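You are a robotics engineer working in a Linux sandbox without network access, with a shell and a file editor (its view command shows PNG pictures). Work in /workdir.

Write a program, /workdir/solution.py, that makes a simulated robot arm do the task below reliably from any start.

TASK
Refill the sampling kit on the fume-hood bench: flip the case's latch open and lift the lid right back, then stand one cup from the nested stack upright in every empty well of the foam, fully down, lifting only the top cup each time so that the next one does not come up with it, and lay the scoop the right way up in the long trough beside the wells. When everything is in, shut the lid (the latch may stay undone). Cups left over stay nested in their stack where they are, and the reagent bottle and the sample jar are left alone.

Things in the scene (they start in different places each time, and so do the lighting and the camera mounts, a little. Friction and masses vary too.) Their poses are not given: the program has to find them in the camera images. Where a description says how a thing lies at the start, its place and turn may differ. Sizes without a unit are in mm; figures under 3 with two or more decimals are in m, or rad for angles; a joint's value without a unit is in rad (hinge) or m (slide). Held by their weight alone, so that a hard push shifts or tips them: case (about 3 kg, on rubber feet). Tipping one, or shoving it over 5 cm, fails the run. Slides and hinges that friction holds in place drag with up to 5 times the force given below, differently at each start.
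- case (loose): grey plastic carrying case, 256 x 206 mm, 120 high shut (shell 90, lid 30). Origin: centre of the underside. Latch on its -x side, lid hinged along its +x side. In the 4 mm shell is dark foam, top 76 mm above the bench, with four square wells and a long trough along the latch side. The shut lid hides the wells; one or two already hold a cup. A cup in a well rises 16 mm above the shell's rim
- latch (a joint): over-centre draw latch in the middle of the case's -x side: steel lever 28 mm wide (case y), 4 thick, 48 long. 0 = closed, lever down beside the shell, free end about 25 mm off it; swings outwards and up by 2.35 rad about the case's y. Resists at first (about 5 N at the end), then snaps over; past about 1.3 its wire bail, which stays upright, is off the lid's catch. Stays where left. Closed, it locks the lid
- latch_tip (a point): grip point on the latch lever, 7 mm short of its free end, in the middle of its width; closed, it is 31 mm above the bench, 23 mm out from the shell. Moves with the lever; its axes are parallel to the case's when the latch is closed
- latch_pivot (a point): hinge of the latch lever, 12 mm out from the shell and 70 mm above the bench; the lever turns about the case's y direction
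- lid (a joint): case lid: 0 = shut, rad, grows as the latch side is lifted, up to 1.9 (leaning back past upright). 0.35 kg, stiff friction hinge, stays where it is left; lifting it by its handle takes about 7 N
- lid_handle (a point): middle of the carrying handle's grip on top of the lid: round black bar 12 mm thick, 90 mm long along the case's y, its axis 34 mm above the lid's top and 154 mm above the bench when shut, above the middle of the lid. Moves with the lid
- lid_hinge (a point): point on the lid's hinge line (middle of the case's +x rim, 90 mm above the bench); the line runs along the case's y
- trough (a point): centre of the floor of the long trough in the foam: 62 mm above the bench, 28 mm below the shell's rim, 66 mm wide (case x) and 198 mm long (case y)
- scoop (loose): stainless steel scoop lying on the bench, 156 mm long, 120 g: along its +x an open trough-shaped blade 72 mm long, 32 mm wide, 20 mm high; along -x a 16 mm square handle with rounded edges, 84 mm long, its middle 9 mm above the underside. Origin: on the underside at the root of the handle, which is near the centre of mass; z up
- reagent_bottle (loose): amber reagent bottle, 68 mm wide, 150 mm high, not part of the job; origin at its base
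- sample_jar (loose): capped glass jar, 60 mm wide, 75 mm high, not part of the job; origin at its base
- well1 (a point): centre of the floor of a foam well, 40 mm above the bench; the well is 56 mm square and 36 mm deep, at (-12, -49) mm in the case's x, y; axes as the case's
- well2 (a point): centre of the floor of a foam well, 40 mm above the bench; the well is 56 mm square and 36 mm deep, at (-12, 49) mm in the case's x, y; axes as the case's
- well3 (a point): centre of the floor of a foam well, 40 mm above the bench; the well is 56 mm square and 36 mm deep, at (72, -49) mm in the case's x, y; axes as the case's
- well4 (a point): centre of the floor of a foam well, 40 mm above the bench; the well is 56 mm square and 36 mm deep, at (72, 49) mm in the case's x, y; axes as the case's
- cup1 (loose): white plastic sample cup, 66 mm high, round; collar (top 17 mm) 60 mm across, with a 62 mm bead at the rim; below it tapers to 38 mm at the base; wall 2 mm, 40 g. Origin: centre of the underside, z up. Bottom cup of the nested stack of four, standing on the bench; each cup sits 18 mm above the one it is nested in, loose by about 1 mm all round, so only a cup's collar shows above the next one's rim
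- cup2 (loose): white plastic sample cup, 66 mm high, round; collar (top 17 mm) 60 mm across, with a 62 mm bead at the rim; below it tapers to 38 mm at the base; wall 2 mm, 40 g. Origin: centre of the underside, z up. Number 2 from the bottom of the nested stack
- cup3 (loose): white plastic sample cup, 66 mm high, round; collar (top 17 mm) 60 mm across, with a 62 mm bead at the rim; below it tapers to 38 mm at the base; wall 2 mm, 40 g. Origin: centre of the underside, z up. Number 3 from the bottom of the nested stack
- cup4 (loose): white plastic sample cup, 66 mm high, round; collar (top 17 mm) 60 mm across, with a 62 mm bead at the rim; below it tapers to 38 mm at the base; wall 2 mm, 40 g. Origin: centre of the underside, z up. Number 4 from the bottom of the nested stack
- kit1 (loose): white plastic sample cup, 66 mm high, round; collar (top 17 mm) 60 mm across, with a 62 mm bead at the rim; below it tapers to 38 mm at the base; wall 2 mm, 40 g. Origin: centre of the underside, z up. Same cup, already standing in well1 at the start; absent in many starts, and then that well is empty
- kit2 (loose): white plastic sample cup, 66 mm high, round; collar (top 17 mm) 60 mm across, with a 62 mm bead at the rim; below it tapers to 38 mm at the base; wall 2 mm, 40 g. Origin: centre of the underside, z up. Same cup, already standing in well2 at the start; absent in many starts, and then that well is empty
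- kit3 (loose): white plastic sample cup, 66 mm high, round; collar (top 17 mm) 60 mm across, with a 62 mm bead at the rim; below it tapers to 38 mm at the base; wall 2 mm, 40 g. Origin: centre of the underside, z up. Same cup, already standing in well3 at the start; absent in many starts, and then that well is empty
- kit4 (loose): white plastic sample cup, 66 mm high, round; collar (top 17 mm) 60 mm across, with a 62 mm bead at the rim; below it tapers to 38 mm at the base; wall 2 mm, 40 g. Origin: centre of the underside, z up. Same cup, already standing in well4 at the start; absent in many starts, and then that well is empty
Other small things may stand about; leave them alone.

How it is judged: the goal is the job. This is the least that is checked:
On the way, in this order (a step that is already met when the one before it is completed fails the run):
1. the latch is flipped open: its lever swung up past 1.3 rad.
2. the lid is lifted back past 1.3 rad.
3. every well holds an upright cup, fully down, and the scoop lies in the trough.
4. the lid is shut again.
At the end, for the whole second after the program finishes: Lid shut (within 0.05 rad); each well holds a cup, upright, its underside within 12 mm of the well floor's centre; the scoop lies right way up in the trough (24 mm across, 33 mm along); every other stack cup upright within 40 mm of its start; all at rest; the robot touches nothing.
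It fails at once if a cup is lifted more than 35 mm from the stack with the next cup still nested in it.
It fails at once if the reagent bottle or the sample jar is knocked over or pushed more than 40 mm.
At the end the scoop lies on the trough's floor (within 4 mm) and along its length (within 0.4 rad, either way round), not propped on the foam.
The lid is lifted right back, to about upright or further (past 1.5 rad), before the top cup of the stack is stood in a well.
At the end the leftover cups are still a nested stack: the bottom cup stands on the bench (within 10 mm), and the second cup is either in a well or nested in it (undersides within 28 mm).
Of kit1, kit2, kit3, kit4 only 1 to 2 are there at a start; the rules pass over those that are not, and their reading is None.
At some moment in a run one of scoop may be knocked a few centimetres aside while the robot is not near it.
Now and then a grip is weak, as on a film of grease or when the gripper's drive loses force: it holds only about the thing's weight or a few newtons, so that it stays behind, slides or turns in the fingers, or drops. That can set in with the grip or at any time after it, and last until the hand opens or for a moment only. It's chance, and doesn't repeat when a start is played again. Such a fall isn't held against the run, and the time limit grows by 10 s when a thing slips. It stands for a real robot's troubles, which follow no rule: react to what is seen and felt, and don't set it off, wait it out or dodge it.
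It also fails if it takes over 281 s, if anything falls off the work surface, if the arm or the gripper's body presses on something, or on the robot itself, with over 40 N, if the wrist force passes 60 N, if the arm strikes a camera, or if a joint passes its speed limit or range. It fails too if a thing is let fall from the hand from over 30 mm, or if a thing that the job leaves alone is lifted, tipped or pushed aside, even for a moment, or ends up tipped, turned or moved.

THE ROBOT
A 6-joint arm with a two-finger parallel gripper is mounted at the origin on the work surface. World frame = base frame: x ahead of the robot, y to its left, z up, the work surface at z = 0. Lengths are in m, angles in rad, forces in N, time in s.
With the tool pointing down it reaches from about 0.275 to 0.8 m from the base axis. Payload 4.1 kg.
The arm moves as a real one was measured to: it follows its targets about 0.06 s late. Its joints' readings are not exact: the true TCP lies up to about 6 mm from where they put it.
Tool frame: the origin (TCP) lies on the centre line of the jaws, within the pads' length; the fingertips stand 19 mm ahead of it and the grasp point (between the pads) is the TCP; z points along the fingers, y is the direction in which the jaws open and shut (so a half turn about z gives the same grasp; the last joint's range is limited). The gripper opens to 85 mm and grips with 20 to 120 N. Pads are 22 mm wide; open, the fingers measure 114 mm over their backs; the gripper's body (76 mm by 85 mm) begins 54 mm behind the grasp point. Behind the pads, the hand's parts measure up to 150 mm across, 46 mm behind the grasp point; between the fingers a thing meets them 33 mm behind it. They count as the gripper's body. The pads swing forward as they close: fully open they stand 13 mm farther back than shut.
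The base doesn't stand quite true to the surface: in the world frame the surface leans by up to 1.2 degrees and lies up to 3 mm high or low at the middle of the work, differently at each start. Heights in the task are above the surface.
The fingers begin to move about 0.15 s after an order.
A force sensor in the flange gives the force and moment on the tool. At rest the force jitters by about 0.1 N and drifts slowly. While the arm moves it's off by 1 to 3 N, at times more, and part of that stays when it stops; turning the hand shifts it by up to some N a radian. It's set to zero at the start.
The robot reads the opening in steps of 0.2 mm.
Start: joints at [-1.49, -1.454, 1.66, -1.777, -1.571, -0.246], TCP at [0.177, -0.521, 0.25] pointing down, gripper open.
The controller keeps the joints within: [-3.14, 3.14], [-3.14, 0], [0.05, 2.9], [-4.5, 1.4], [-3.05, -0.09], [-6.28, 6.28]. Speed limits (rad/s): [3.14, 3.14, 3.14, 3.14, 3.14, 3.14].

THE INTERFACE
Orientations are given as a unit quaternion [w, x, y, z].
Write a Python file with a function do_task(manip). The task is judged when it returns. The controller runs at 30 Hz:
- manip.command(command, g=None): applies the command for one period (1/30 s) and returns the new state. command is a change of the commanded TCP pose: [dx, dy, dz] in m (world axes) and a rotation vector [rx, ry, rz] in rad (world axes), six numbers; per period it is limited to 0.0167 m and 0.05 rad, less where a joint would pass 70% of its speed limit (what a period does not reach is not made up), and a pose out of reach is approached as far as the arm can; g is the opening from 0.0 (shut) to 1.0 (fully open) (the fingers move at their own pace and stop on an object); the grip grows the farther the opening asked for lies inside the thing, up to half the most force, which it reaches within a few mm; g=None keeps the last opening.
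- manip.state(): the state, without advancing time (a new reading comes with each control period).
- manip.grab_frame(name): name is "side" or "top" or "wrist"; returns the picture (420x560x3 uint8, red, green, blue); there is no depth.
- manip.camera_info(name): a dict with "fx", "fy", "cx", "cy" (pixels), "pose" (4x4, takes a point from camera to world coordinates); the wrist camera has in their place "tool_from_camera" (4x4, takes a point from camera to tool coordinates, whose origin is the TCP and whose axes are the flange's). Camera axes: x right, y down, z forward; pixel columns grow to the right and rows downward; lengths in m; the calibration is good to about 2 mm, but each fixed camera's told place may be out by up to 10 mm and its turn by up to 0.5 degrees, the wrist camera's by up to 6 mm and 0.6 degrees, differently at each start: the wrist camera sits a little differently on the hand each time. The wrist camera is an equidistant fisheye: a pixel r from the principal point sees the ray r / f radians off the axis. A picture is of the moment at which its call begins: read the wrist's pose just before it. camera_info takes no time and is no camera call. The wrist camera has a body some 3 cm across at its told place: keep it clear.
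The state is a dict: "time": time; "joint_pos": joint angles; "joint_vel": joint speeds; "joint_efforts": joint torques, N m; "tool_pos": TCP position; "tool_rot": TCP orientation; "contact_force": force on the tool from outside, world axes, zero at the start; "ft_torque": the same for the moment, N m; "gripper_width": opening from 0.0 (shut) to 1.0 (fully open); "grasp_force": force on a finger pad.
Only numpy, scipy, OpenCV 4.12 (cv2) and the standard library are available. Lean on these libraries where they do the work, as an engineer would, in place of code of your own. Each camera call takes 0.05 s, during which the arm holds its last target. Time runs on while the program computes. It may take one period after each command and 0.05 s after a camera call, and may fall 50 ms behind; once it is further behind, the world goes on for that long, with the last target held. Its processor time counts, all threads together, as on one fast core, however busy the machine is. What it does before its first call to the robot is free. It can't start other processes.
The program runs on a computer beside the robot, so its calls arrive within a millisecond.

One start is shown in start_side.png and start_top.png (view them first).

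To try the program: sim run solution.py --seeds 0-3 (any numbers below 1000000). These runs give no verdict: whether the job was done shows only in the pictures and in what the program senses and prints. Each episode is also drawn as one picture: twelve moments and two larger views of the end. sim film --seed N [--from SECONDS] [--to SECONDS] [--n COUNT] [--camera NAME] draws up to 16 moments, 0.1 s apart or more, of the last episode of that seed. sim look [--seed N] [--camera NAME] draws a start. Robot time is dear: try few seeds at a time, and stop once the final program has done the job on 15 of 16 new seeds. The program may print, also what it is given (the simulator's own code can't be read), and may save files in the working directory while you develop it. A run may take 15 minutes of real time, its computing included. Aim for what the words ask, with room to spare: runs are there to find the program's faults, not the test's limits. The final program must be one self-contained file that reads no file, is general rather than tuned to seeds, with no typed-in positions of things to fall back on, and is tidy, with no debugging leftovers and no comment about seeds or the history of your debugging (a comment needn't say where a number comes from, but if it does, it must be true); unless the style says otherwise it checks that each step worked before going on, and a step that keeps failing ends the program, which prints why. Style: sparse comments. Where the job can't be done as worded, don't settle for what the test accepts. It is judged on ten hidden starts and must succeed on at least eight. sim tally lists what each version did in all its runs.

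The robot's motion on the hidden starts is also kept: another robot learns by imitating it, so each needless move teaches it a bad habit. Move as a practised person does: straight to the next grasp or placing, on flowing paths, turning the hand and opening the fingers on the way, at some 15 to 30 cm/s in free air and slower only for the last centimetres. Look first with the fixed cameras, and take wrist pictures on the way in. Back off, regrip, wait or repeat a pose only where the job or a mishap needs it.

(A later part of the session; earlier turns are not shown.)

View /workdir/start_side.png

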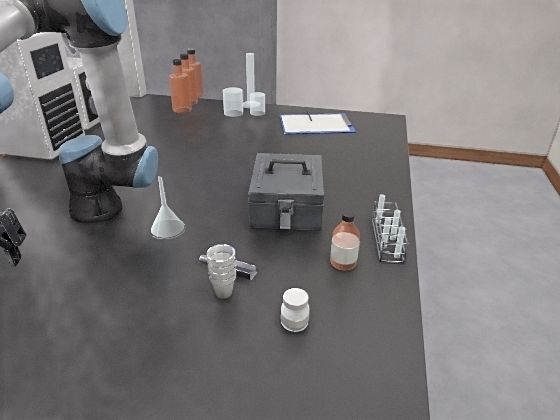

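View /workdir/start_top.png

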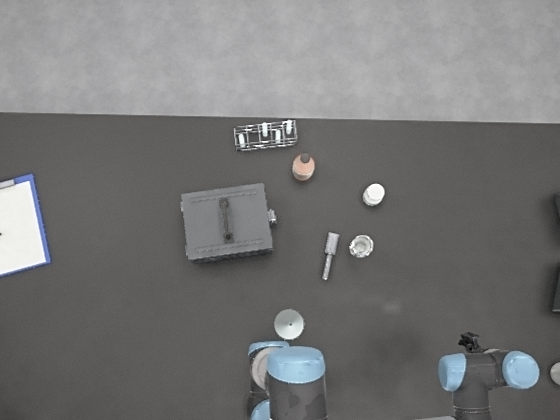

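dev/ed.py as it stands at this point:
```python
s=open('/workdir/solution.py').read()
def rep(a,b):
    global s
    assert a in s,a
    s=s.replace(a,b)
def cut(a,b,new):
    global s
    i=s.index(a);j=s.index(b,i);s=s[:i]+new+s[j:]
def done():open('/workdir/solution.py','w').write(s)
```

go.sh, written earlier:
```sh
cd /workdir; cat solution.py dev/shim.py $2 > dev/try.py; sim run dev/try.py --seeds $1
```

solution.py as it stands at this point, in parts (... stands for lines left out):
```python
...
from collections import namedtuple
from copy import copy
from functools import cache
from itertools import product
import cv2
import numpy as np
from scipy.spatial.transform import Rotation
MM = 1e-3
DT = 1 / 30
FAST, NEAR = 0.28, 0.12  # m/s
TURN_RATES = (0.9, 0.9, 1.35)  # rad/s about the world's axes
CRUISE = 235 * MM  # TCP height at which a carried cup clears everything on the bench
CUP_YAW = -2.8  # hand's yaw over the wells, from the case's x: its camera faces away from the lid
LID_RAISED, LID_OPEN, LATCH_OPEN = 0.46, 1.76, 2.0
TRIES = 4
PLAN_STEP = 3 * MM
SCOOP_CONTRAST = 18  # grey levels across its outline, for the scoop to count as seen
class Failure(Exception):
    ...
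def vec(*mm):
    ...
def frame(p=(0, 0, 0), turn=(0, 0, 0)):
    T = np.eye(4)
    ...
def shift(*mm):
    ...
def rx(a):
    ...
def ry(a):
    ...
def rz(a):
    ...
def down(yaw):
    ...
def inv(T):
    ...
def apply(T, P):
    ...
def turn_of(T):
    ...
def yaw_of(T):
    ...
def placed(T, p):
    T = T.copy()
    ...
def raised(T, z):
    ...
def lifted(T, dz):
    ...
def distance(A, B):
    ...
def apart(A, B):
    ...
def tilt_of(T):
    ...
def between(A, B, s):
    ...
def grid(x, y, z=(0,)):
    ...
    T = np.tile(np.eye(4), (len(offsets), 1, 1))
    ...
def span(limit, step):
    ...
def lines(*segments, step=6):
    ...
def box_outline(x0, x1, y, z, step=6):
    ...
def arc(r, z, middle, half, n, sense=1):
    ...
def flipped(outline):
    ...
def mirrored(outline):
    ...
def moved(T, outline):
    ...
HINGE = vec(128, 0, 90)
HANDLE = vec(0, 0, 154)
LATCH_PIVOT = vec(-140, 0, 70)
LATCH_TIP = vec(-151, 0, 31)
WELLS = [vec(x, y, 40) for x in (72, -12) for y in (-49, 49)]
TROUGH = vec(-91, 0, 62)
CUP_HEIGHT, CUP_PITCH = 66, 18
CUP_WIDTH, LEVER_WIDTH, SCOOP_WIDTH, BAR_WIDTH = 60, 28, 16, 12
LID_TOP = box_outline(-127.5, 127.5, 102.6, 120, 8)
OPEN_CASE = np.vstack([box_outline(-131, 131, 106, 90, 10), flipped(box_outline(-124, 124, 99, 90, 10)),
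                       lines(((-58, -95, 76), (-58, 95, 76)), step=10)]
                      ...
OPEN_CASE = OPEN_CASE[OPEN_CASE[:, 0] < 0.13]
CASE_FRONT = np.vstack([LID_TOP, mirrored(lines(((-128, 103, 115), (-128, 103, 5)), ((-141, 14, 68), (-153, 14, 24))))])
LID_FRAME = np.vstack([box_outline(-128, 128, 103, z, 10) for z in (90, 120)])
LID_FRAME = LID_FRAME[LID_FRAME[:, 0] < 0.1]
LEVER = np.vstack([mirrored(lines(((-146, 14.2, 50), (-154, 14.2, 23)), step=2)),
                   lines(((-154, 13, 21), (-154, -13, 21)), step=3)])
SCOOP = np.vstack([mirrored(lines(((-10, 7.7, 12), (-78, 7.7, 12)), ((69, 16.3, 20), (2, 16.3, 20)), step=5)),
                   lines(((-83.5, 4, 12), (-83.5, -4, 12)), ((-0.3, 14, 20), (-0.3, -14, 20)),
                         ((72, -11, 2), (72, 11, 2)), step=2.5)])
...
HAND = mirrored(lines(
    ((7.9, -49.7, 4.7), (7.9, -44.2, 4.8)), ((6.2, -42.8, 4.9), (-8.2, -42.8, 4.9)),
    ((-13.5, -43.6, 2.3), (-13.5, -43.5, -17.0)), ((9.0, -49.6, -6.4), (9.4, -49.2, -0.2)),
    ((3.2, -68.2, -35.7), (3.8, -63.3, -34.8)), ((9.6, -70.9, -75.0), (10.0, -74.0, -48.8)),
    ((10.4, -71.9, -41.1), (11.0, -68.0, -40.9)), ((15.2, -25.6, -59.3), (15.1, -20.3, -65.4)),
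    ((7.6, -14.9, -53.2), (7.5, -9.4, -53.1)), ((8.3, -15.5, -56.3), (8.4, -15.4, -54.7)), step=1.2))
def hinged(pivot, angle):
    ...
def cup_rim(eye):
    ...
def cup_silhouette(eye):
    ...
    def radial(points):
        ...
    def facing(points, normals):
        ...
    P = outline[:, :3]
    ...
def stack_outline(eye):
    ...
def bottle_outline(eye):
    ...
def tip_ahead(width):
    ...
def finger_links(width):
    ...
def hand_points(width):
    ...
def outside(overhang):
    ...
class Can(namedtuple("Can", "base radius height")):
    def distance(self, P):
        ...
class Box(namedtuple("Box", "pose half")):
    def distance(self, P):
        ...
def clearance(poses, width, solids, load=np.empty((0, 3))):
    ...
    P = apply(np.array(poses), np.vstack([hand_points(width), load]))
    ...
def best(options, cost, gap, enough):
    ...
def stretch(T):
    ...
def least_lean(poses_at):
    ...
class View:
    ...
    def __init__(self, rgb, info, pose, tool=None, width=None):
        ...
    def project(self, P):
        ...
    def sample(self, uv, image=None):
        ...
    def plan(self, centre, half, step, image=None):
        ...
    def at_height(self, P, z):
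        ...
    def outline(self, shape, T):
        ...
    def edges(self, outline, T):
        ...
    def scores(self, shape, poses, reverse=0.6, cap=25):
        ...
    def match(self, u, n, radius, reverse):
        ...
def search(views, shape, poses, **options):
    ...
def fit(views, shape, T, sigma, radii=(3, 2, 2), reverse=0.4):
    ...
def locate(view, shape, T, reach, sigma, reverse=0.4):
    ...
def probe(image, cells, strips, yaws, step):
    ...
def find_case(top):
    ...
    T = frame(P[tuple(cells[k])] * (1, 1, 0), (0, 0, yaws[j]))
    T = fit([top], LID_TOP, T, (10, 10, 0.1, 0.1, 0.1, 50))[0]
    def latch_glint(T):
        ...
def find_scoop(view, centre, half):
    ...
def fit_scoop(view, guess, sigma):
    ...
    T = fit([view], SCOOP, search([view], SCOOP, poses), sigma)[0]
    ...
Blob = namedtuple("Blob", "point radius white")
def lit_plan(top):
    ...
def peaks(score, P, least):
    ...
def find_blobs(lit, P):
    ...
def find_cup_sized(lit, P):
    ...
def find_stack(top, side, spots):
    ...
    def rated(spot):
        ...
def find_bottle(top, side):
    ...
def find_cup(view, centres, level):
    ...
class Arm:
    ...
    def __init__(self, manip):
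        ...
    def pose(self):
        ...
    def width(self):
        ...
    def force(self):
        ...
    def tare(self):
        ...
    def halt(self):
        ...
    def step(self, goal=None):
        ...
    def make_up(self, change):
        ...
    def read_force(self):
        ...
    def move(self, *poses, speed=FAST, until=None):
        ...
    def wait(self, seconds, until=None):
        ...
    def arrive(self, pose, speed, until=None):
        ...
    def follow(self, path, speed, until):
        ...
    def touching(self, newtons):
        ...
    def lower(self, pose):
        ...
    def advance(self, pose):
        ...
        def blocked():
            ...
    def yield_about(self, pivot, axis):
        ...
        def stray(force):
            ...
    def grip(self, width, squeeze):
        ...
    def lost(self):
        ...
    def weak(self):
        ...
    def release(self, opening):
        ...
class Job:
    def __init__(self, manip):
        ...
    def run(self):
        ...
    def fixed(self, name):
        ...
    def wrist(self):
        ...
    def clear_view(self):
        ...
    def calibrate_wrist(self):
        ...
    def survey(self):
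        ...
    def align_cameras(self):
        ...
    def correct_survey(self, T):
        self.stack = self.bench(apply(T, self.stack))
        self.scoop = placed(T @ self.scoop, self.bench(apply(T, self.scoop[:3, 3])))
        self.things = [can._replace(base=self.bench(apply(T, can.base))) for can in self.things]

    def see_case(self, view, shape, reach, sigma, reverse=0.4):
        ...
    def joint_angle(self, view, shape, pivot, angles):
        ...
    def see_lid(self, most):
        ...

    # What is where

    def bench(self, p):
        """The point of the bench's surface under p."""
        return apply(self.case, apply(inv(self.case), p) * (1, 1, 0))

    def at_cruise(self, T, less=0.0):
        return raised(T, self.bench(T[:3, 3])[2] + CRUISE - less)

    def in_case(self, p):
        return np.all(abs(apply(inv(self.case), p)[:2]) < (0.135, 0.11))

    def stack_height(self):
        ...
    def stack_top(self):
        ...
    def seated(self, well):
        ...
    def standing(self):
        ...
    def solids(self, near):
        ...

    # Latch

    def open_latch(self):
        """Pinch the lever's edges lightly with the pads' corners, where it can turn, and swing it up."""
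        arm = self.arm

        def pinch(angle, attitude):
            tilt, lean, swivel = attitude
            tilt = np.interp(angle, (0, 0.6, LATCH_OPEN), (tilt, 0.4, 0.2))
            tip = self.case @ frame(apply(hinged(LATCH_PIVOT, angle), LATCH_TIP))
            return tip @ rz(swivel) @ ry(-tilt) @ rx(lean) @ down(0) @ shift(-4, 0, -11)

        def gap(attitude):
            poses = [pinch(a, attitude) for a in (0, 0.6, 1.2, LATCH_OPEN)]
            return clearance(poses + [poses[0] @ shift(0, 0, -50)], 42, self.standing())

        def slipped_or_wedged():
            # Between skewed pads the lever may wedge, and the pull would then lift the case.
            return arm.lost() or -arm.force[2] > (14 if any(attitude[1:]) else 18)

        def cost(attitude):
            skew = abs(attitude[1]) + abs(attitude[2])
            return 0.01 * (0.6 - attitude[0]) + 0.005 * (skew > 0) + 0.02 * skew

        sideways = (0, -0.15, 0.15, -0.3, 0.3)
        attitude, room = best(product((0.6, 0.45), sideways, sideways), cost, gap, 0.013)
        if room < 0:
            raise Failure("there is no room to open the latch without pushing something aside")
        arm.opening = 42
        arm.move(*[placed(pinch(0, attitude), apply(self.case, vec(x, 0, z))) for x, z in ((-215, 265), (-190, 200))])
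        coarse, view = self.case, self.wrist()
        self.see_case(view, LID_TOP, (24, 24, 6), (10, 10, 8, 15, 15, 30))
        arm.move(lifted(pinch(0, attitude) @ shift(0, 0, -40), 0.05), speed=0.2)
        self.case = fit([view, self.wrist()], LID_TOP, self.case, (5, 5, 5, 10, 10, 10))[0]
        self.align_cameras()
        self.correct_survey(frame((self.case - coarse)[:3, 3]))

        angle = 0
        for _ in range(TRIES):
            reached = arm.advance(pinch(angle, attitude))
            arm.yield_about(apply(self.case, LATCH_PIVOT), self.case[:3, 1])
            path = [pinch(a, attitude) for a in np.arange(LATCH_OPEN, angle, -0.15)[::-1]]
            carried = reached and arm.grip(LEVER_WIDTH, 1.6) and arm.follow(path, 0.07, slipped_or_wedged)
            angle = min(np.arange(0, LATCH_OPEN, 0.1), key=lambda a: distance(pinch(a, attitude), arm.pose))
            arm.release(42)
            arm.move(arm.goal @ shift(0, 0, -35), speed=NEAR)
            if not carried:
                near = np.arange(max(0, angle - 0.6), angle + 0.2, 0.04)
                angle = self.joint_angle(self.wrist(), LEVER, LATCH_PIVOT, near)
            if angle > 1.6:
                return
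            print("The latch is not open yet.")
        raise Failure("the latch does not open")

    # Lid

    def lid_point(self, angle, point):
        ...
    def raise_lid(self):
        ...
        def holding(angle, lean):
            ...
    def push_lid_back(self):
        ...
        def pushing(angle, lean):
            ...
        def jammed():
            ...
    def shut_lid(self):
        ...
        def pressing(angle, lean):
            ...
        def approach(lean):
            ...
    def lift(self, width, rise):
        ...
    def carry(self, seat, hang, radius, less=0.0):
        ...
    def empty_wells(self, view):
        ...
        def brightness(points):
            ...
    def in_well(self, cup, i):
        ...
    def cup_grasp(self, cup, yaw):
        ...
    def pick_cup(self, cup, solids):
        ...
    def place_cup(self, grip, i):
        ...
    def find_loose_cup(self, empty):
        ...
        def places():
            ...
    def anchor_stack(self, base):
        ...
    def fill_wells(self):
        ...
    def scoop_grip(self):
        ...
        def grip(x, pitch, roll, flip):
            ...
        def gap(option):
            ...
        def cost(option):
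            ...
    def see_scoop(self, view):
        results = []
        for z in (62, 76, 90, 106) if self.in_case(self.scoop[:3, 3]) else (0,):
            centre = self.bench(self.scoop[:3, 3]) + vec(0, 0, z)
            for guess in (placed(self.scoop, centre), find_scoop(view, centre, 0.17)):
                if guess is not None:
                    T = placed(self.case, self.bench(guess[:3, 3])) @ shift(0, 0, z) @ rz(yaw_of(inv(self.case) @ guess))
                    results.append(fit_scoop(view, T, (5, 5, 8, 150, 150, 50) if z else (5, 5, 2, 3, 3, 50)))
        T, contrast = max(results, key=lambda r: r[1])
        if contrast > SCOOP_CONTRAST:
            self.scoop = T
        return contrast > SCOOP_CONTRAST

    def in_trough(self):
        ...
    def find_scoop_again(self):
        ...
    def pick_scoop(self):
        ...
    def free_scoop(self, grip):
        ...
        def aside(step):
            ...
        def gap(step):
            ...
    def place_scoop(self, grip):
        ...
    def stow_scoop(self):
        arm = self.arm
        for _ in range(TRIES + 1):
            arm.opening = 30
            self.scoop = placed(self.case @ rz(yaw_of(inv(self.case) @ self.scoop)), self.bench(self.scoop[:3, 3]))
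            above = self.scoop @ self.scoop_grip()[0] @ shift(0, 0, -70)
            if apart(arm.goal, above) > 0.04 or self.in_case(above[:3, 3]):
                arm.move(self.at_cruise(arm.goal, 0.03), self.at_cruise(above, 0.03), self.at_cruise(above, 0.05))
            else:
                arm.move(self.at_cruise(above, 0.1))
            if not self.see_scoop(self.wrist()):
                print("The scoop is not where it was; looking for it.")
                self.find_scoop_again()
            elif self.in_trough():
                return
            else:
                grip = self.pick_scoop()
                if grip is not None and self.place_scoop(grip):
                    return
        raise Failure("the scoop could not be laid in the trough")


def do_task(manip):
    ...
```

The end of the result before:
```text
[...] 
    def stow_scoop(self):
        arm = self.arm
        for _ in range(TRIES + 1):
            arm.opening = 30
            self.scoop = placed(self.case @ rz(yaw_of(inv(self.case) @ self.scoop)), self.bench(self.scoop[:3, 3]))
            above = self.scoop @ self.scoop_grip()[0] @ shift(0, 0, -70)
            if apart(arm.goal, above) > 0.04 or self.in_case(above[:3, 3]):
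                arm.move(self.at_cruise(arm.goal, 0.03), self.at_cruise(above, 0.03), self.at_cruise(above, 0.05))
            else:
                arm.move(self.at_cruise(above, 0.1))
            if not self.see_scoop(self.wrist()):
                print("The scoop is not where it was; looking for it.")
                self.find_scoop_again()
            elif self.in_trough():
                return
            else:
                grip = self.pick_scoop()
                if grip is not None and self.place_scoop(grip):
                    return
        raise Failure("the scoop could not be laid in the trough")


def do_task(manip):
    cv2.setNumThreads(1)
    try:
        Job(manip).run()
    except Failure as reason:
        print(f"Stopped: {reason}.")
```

```bash
cd /workdir/dev; cat > e.py <<'E'
from ed import *
rep("def pinch(angle, attitude):","def pinch(angle, attitude, point=LATCH_TIP):")
rep("frame(apply(hinged(LATCH_PIVOT, angle), LATCH_TIP))","frame(apply(hinged(LATCH_PIVOT, angle), point))")
rep("        angle = 0\n","        angle, point = 0, LATCH_TIP\n")
rep("arm.advance(pinch(angle, attitude))","arm.advance(pinch(angle, attitude, point))")
rep("path = [pinch(a, attitude) for","path = [pinch(a, attitude, point) for")
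rep("""            print("The latch is not open yet.")
""","""            print("The latch is not open yet.")
            if not reached:
                # The scoop may lie under the fingertips: grip higher up the lever.
                point = LATCH_TIP + 0.15 * (LATCH_PIVOT - LATCH_TIP)
""")
rep("""                    T = placed(self.case, self.bench(guess[:3, 3])) @ shift(0, 0, z) @ rz(yaw_of(inv(self.case) @ guess))
""","""                    T = self.flat(guess) @ shift(0, 0, z)
""")
rep("self.scoop = placed(self.case @ rz(yaw_of(inv(self.case) @ self.scoop)), self.bench(self.scoop[:3, 3]))","self.scoop = self.flat(self.scoop)")
rep("self.scoop = placed(T @ self.scoop, self.bench(apply(T, self.scoop[:3, 3])))","self.scoop = self.flat(T @ self.scoop)")
rep("    def at_cruise(",'''    def flat(self, T):
        """A pose laid flat on the bench."""
        return placed(self.case @ rz(yaw_of(inv(self.case) @ T)), self.bench(T[:3, 3]))

    def at_cruise(''')
done()
E
python3 e.py; cd ..; awk 'length>120' solution.py; sim run solution.py --seeds 1000-1003
```

```text
seed 1000: ran (46.87 s, 0.22 s of it while the program computed)
  peaks (forces smoothed over 0.04 s; joint_speed as a share of its limit): {'wrist_N': 17.25, 'joint_speed': 0.55}
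seed 1001: ran (51.11 s, 0.23 s of it while the program computed)
  peaks (forces smoothed over 0.04 s; joint_speed as a share of its limit): {'wrist_N': 16.06, 'joint_speed': 0.6}
  printed:
    The grip did not hold at lifting; gripping again.
    The grip did not hold at lifting; gripping again.
seed 1002: ran (49.12 s, 0.27 s of it while the program computed)
  peaks (forces smoothed over 0.04 s; joint_speed as a share of its limit): {'wrist_N': 17.13, 'joint_speed': 0.52}
  printed:
    The grip did not hold at lifting; gripping again.
seed 1003: ran (57.39 s, 0.24 s of it while the program computed)
  peaks (forces smoothed over 0.04 s; joint_speed as a share of its limit): {'wrist_N': 14.42, 'joint_speed': 0.53}
  printed:
    The grip did not hold at lifting; gripping again.
seed 1000 drawn, picture: /workdir/pics/film_115_1000.png
seed 1001 drawn, picture: /workdir/pics/film_115_1001.png
seed 1002 drawn, picture: /workdir/pics/film_115_1002.png
seed 1003 drawn, picture: /workdir/pics/film_115_1003.png
4 run
```

```bash
cd /workdir; cat > dev/sheet.py <<'E'
import sys,subprocess,re,glob,cv2,numpy as np
rows=[]
for a in sys.argv[1:]:
    s,T=a.split(':');T=float(T);row=[]
    p=max(glob.glob(f'/workdir/pics/film_*_{s}.png'),key=lambda p:int(p.split('_')[1]))
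    for cam,t in (('wrist',T-7.2),('side',T-5.3),('side',T-.15)):
        o=subprocess.run(f'sim film --seed {s} --from {t:.1f} --to {t+.1:.1f} --n 1 --camera {cam}',shell=True,capture_output=True,text=True).stdout
        im=cv2.imread(re.search(r'/workdir\S+png',o).group());row.append(im)
    print([r.shape for r in row])
    rows.append(np.hstack([cv2.resize(r,(480,360)) for r in row+[cv2.imread(p)[-450:,600:]]]))
cv2.imwrite('/workdir/v.png',np.vstack(rows))
E
python3 dev/sheet.py 1000:46.87 1001:51.11 1002:49.12 1003:57.39
```

View /workdir/v.png

```text
[(450, 1200, 3), (450, 1200, 3), (450, 1200, 3)]
[(450, 1200, 3), (450, 1200, 3), (450, 1200, 3)]
[(450, 1200, 3), (450, 1200, 3), (450, 1200, 3)]
[(450, 1200, 3), (450, 1200, 3), (450, 1200, 3)]
```

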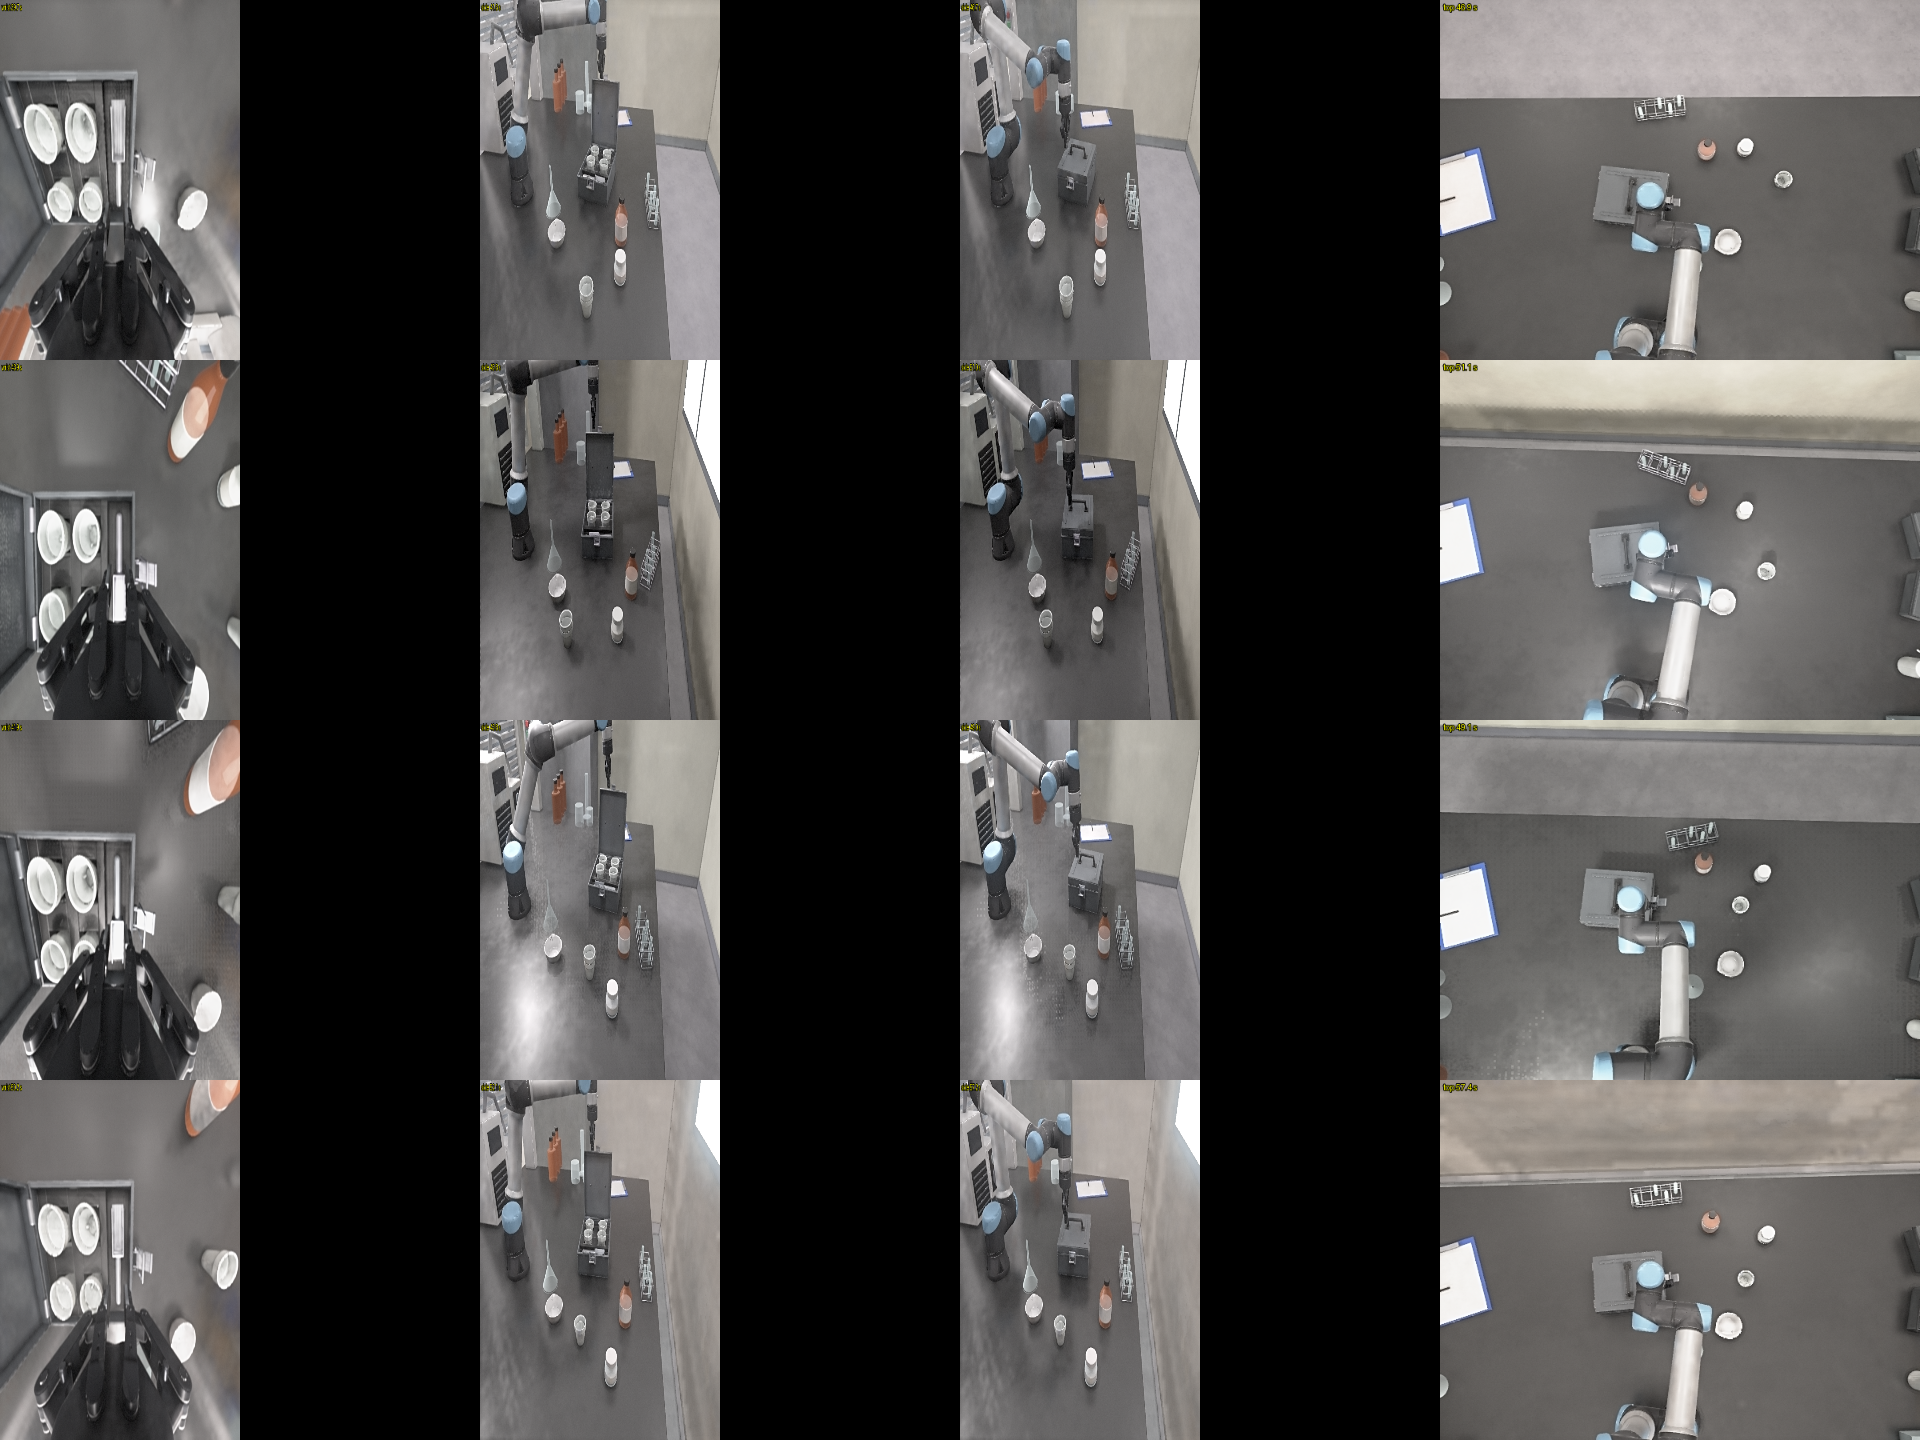

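```bash
cd /workdir; sed -i 's/im=cv2.imread(re.search(r.\/workdir\\S+png.,o).group());/&im=im[:,:600];/; /print(\[r.shape/d' dev/sheet.py; dev/go.sh 1001; sim tally | tail -3
```

```text
seed 1001: ran (49.57 s, 0.22 s of it while the program computed)
  peaks (forces smoothed over 0.04 s; joint_speed as a share of its limit): {'wrist_N': 17.36, 'joint_speed': 0.6}
  printed:
    [36.6] The grip went weak on the way.
    WEAK at 36.33 after 0.1 [(47.0, 14.6), (15.0, 15.4), (12.3, 15.6), (11.3, 15.6), (8.9, 15.6), (0.0, 10.7)]
    log 26
seed 1001 drawn, picture: /workdir/pics/film_116_1001.png
1 run
version 21, dev/try.py: 1 runs, on seeds 143; peak wrist force 20 N, highest fall 1 mm, largest shift of a thing to be left alone 0 mm
version 22, solution.py as it stands: 4 runs, on seeds 1000-1003; peak wrist force 17 N, highest fall 1 mm, largest shift of a thing to be left alone 0 mm
version 23, dev/try.py: 1 runs, on seeds 1001; peak wrist force 17 N, highest fall 1 mm, largest shift of a thing to be left alone 0 mm
```

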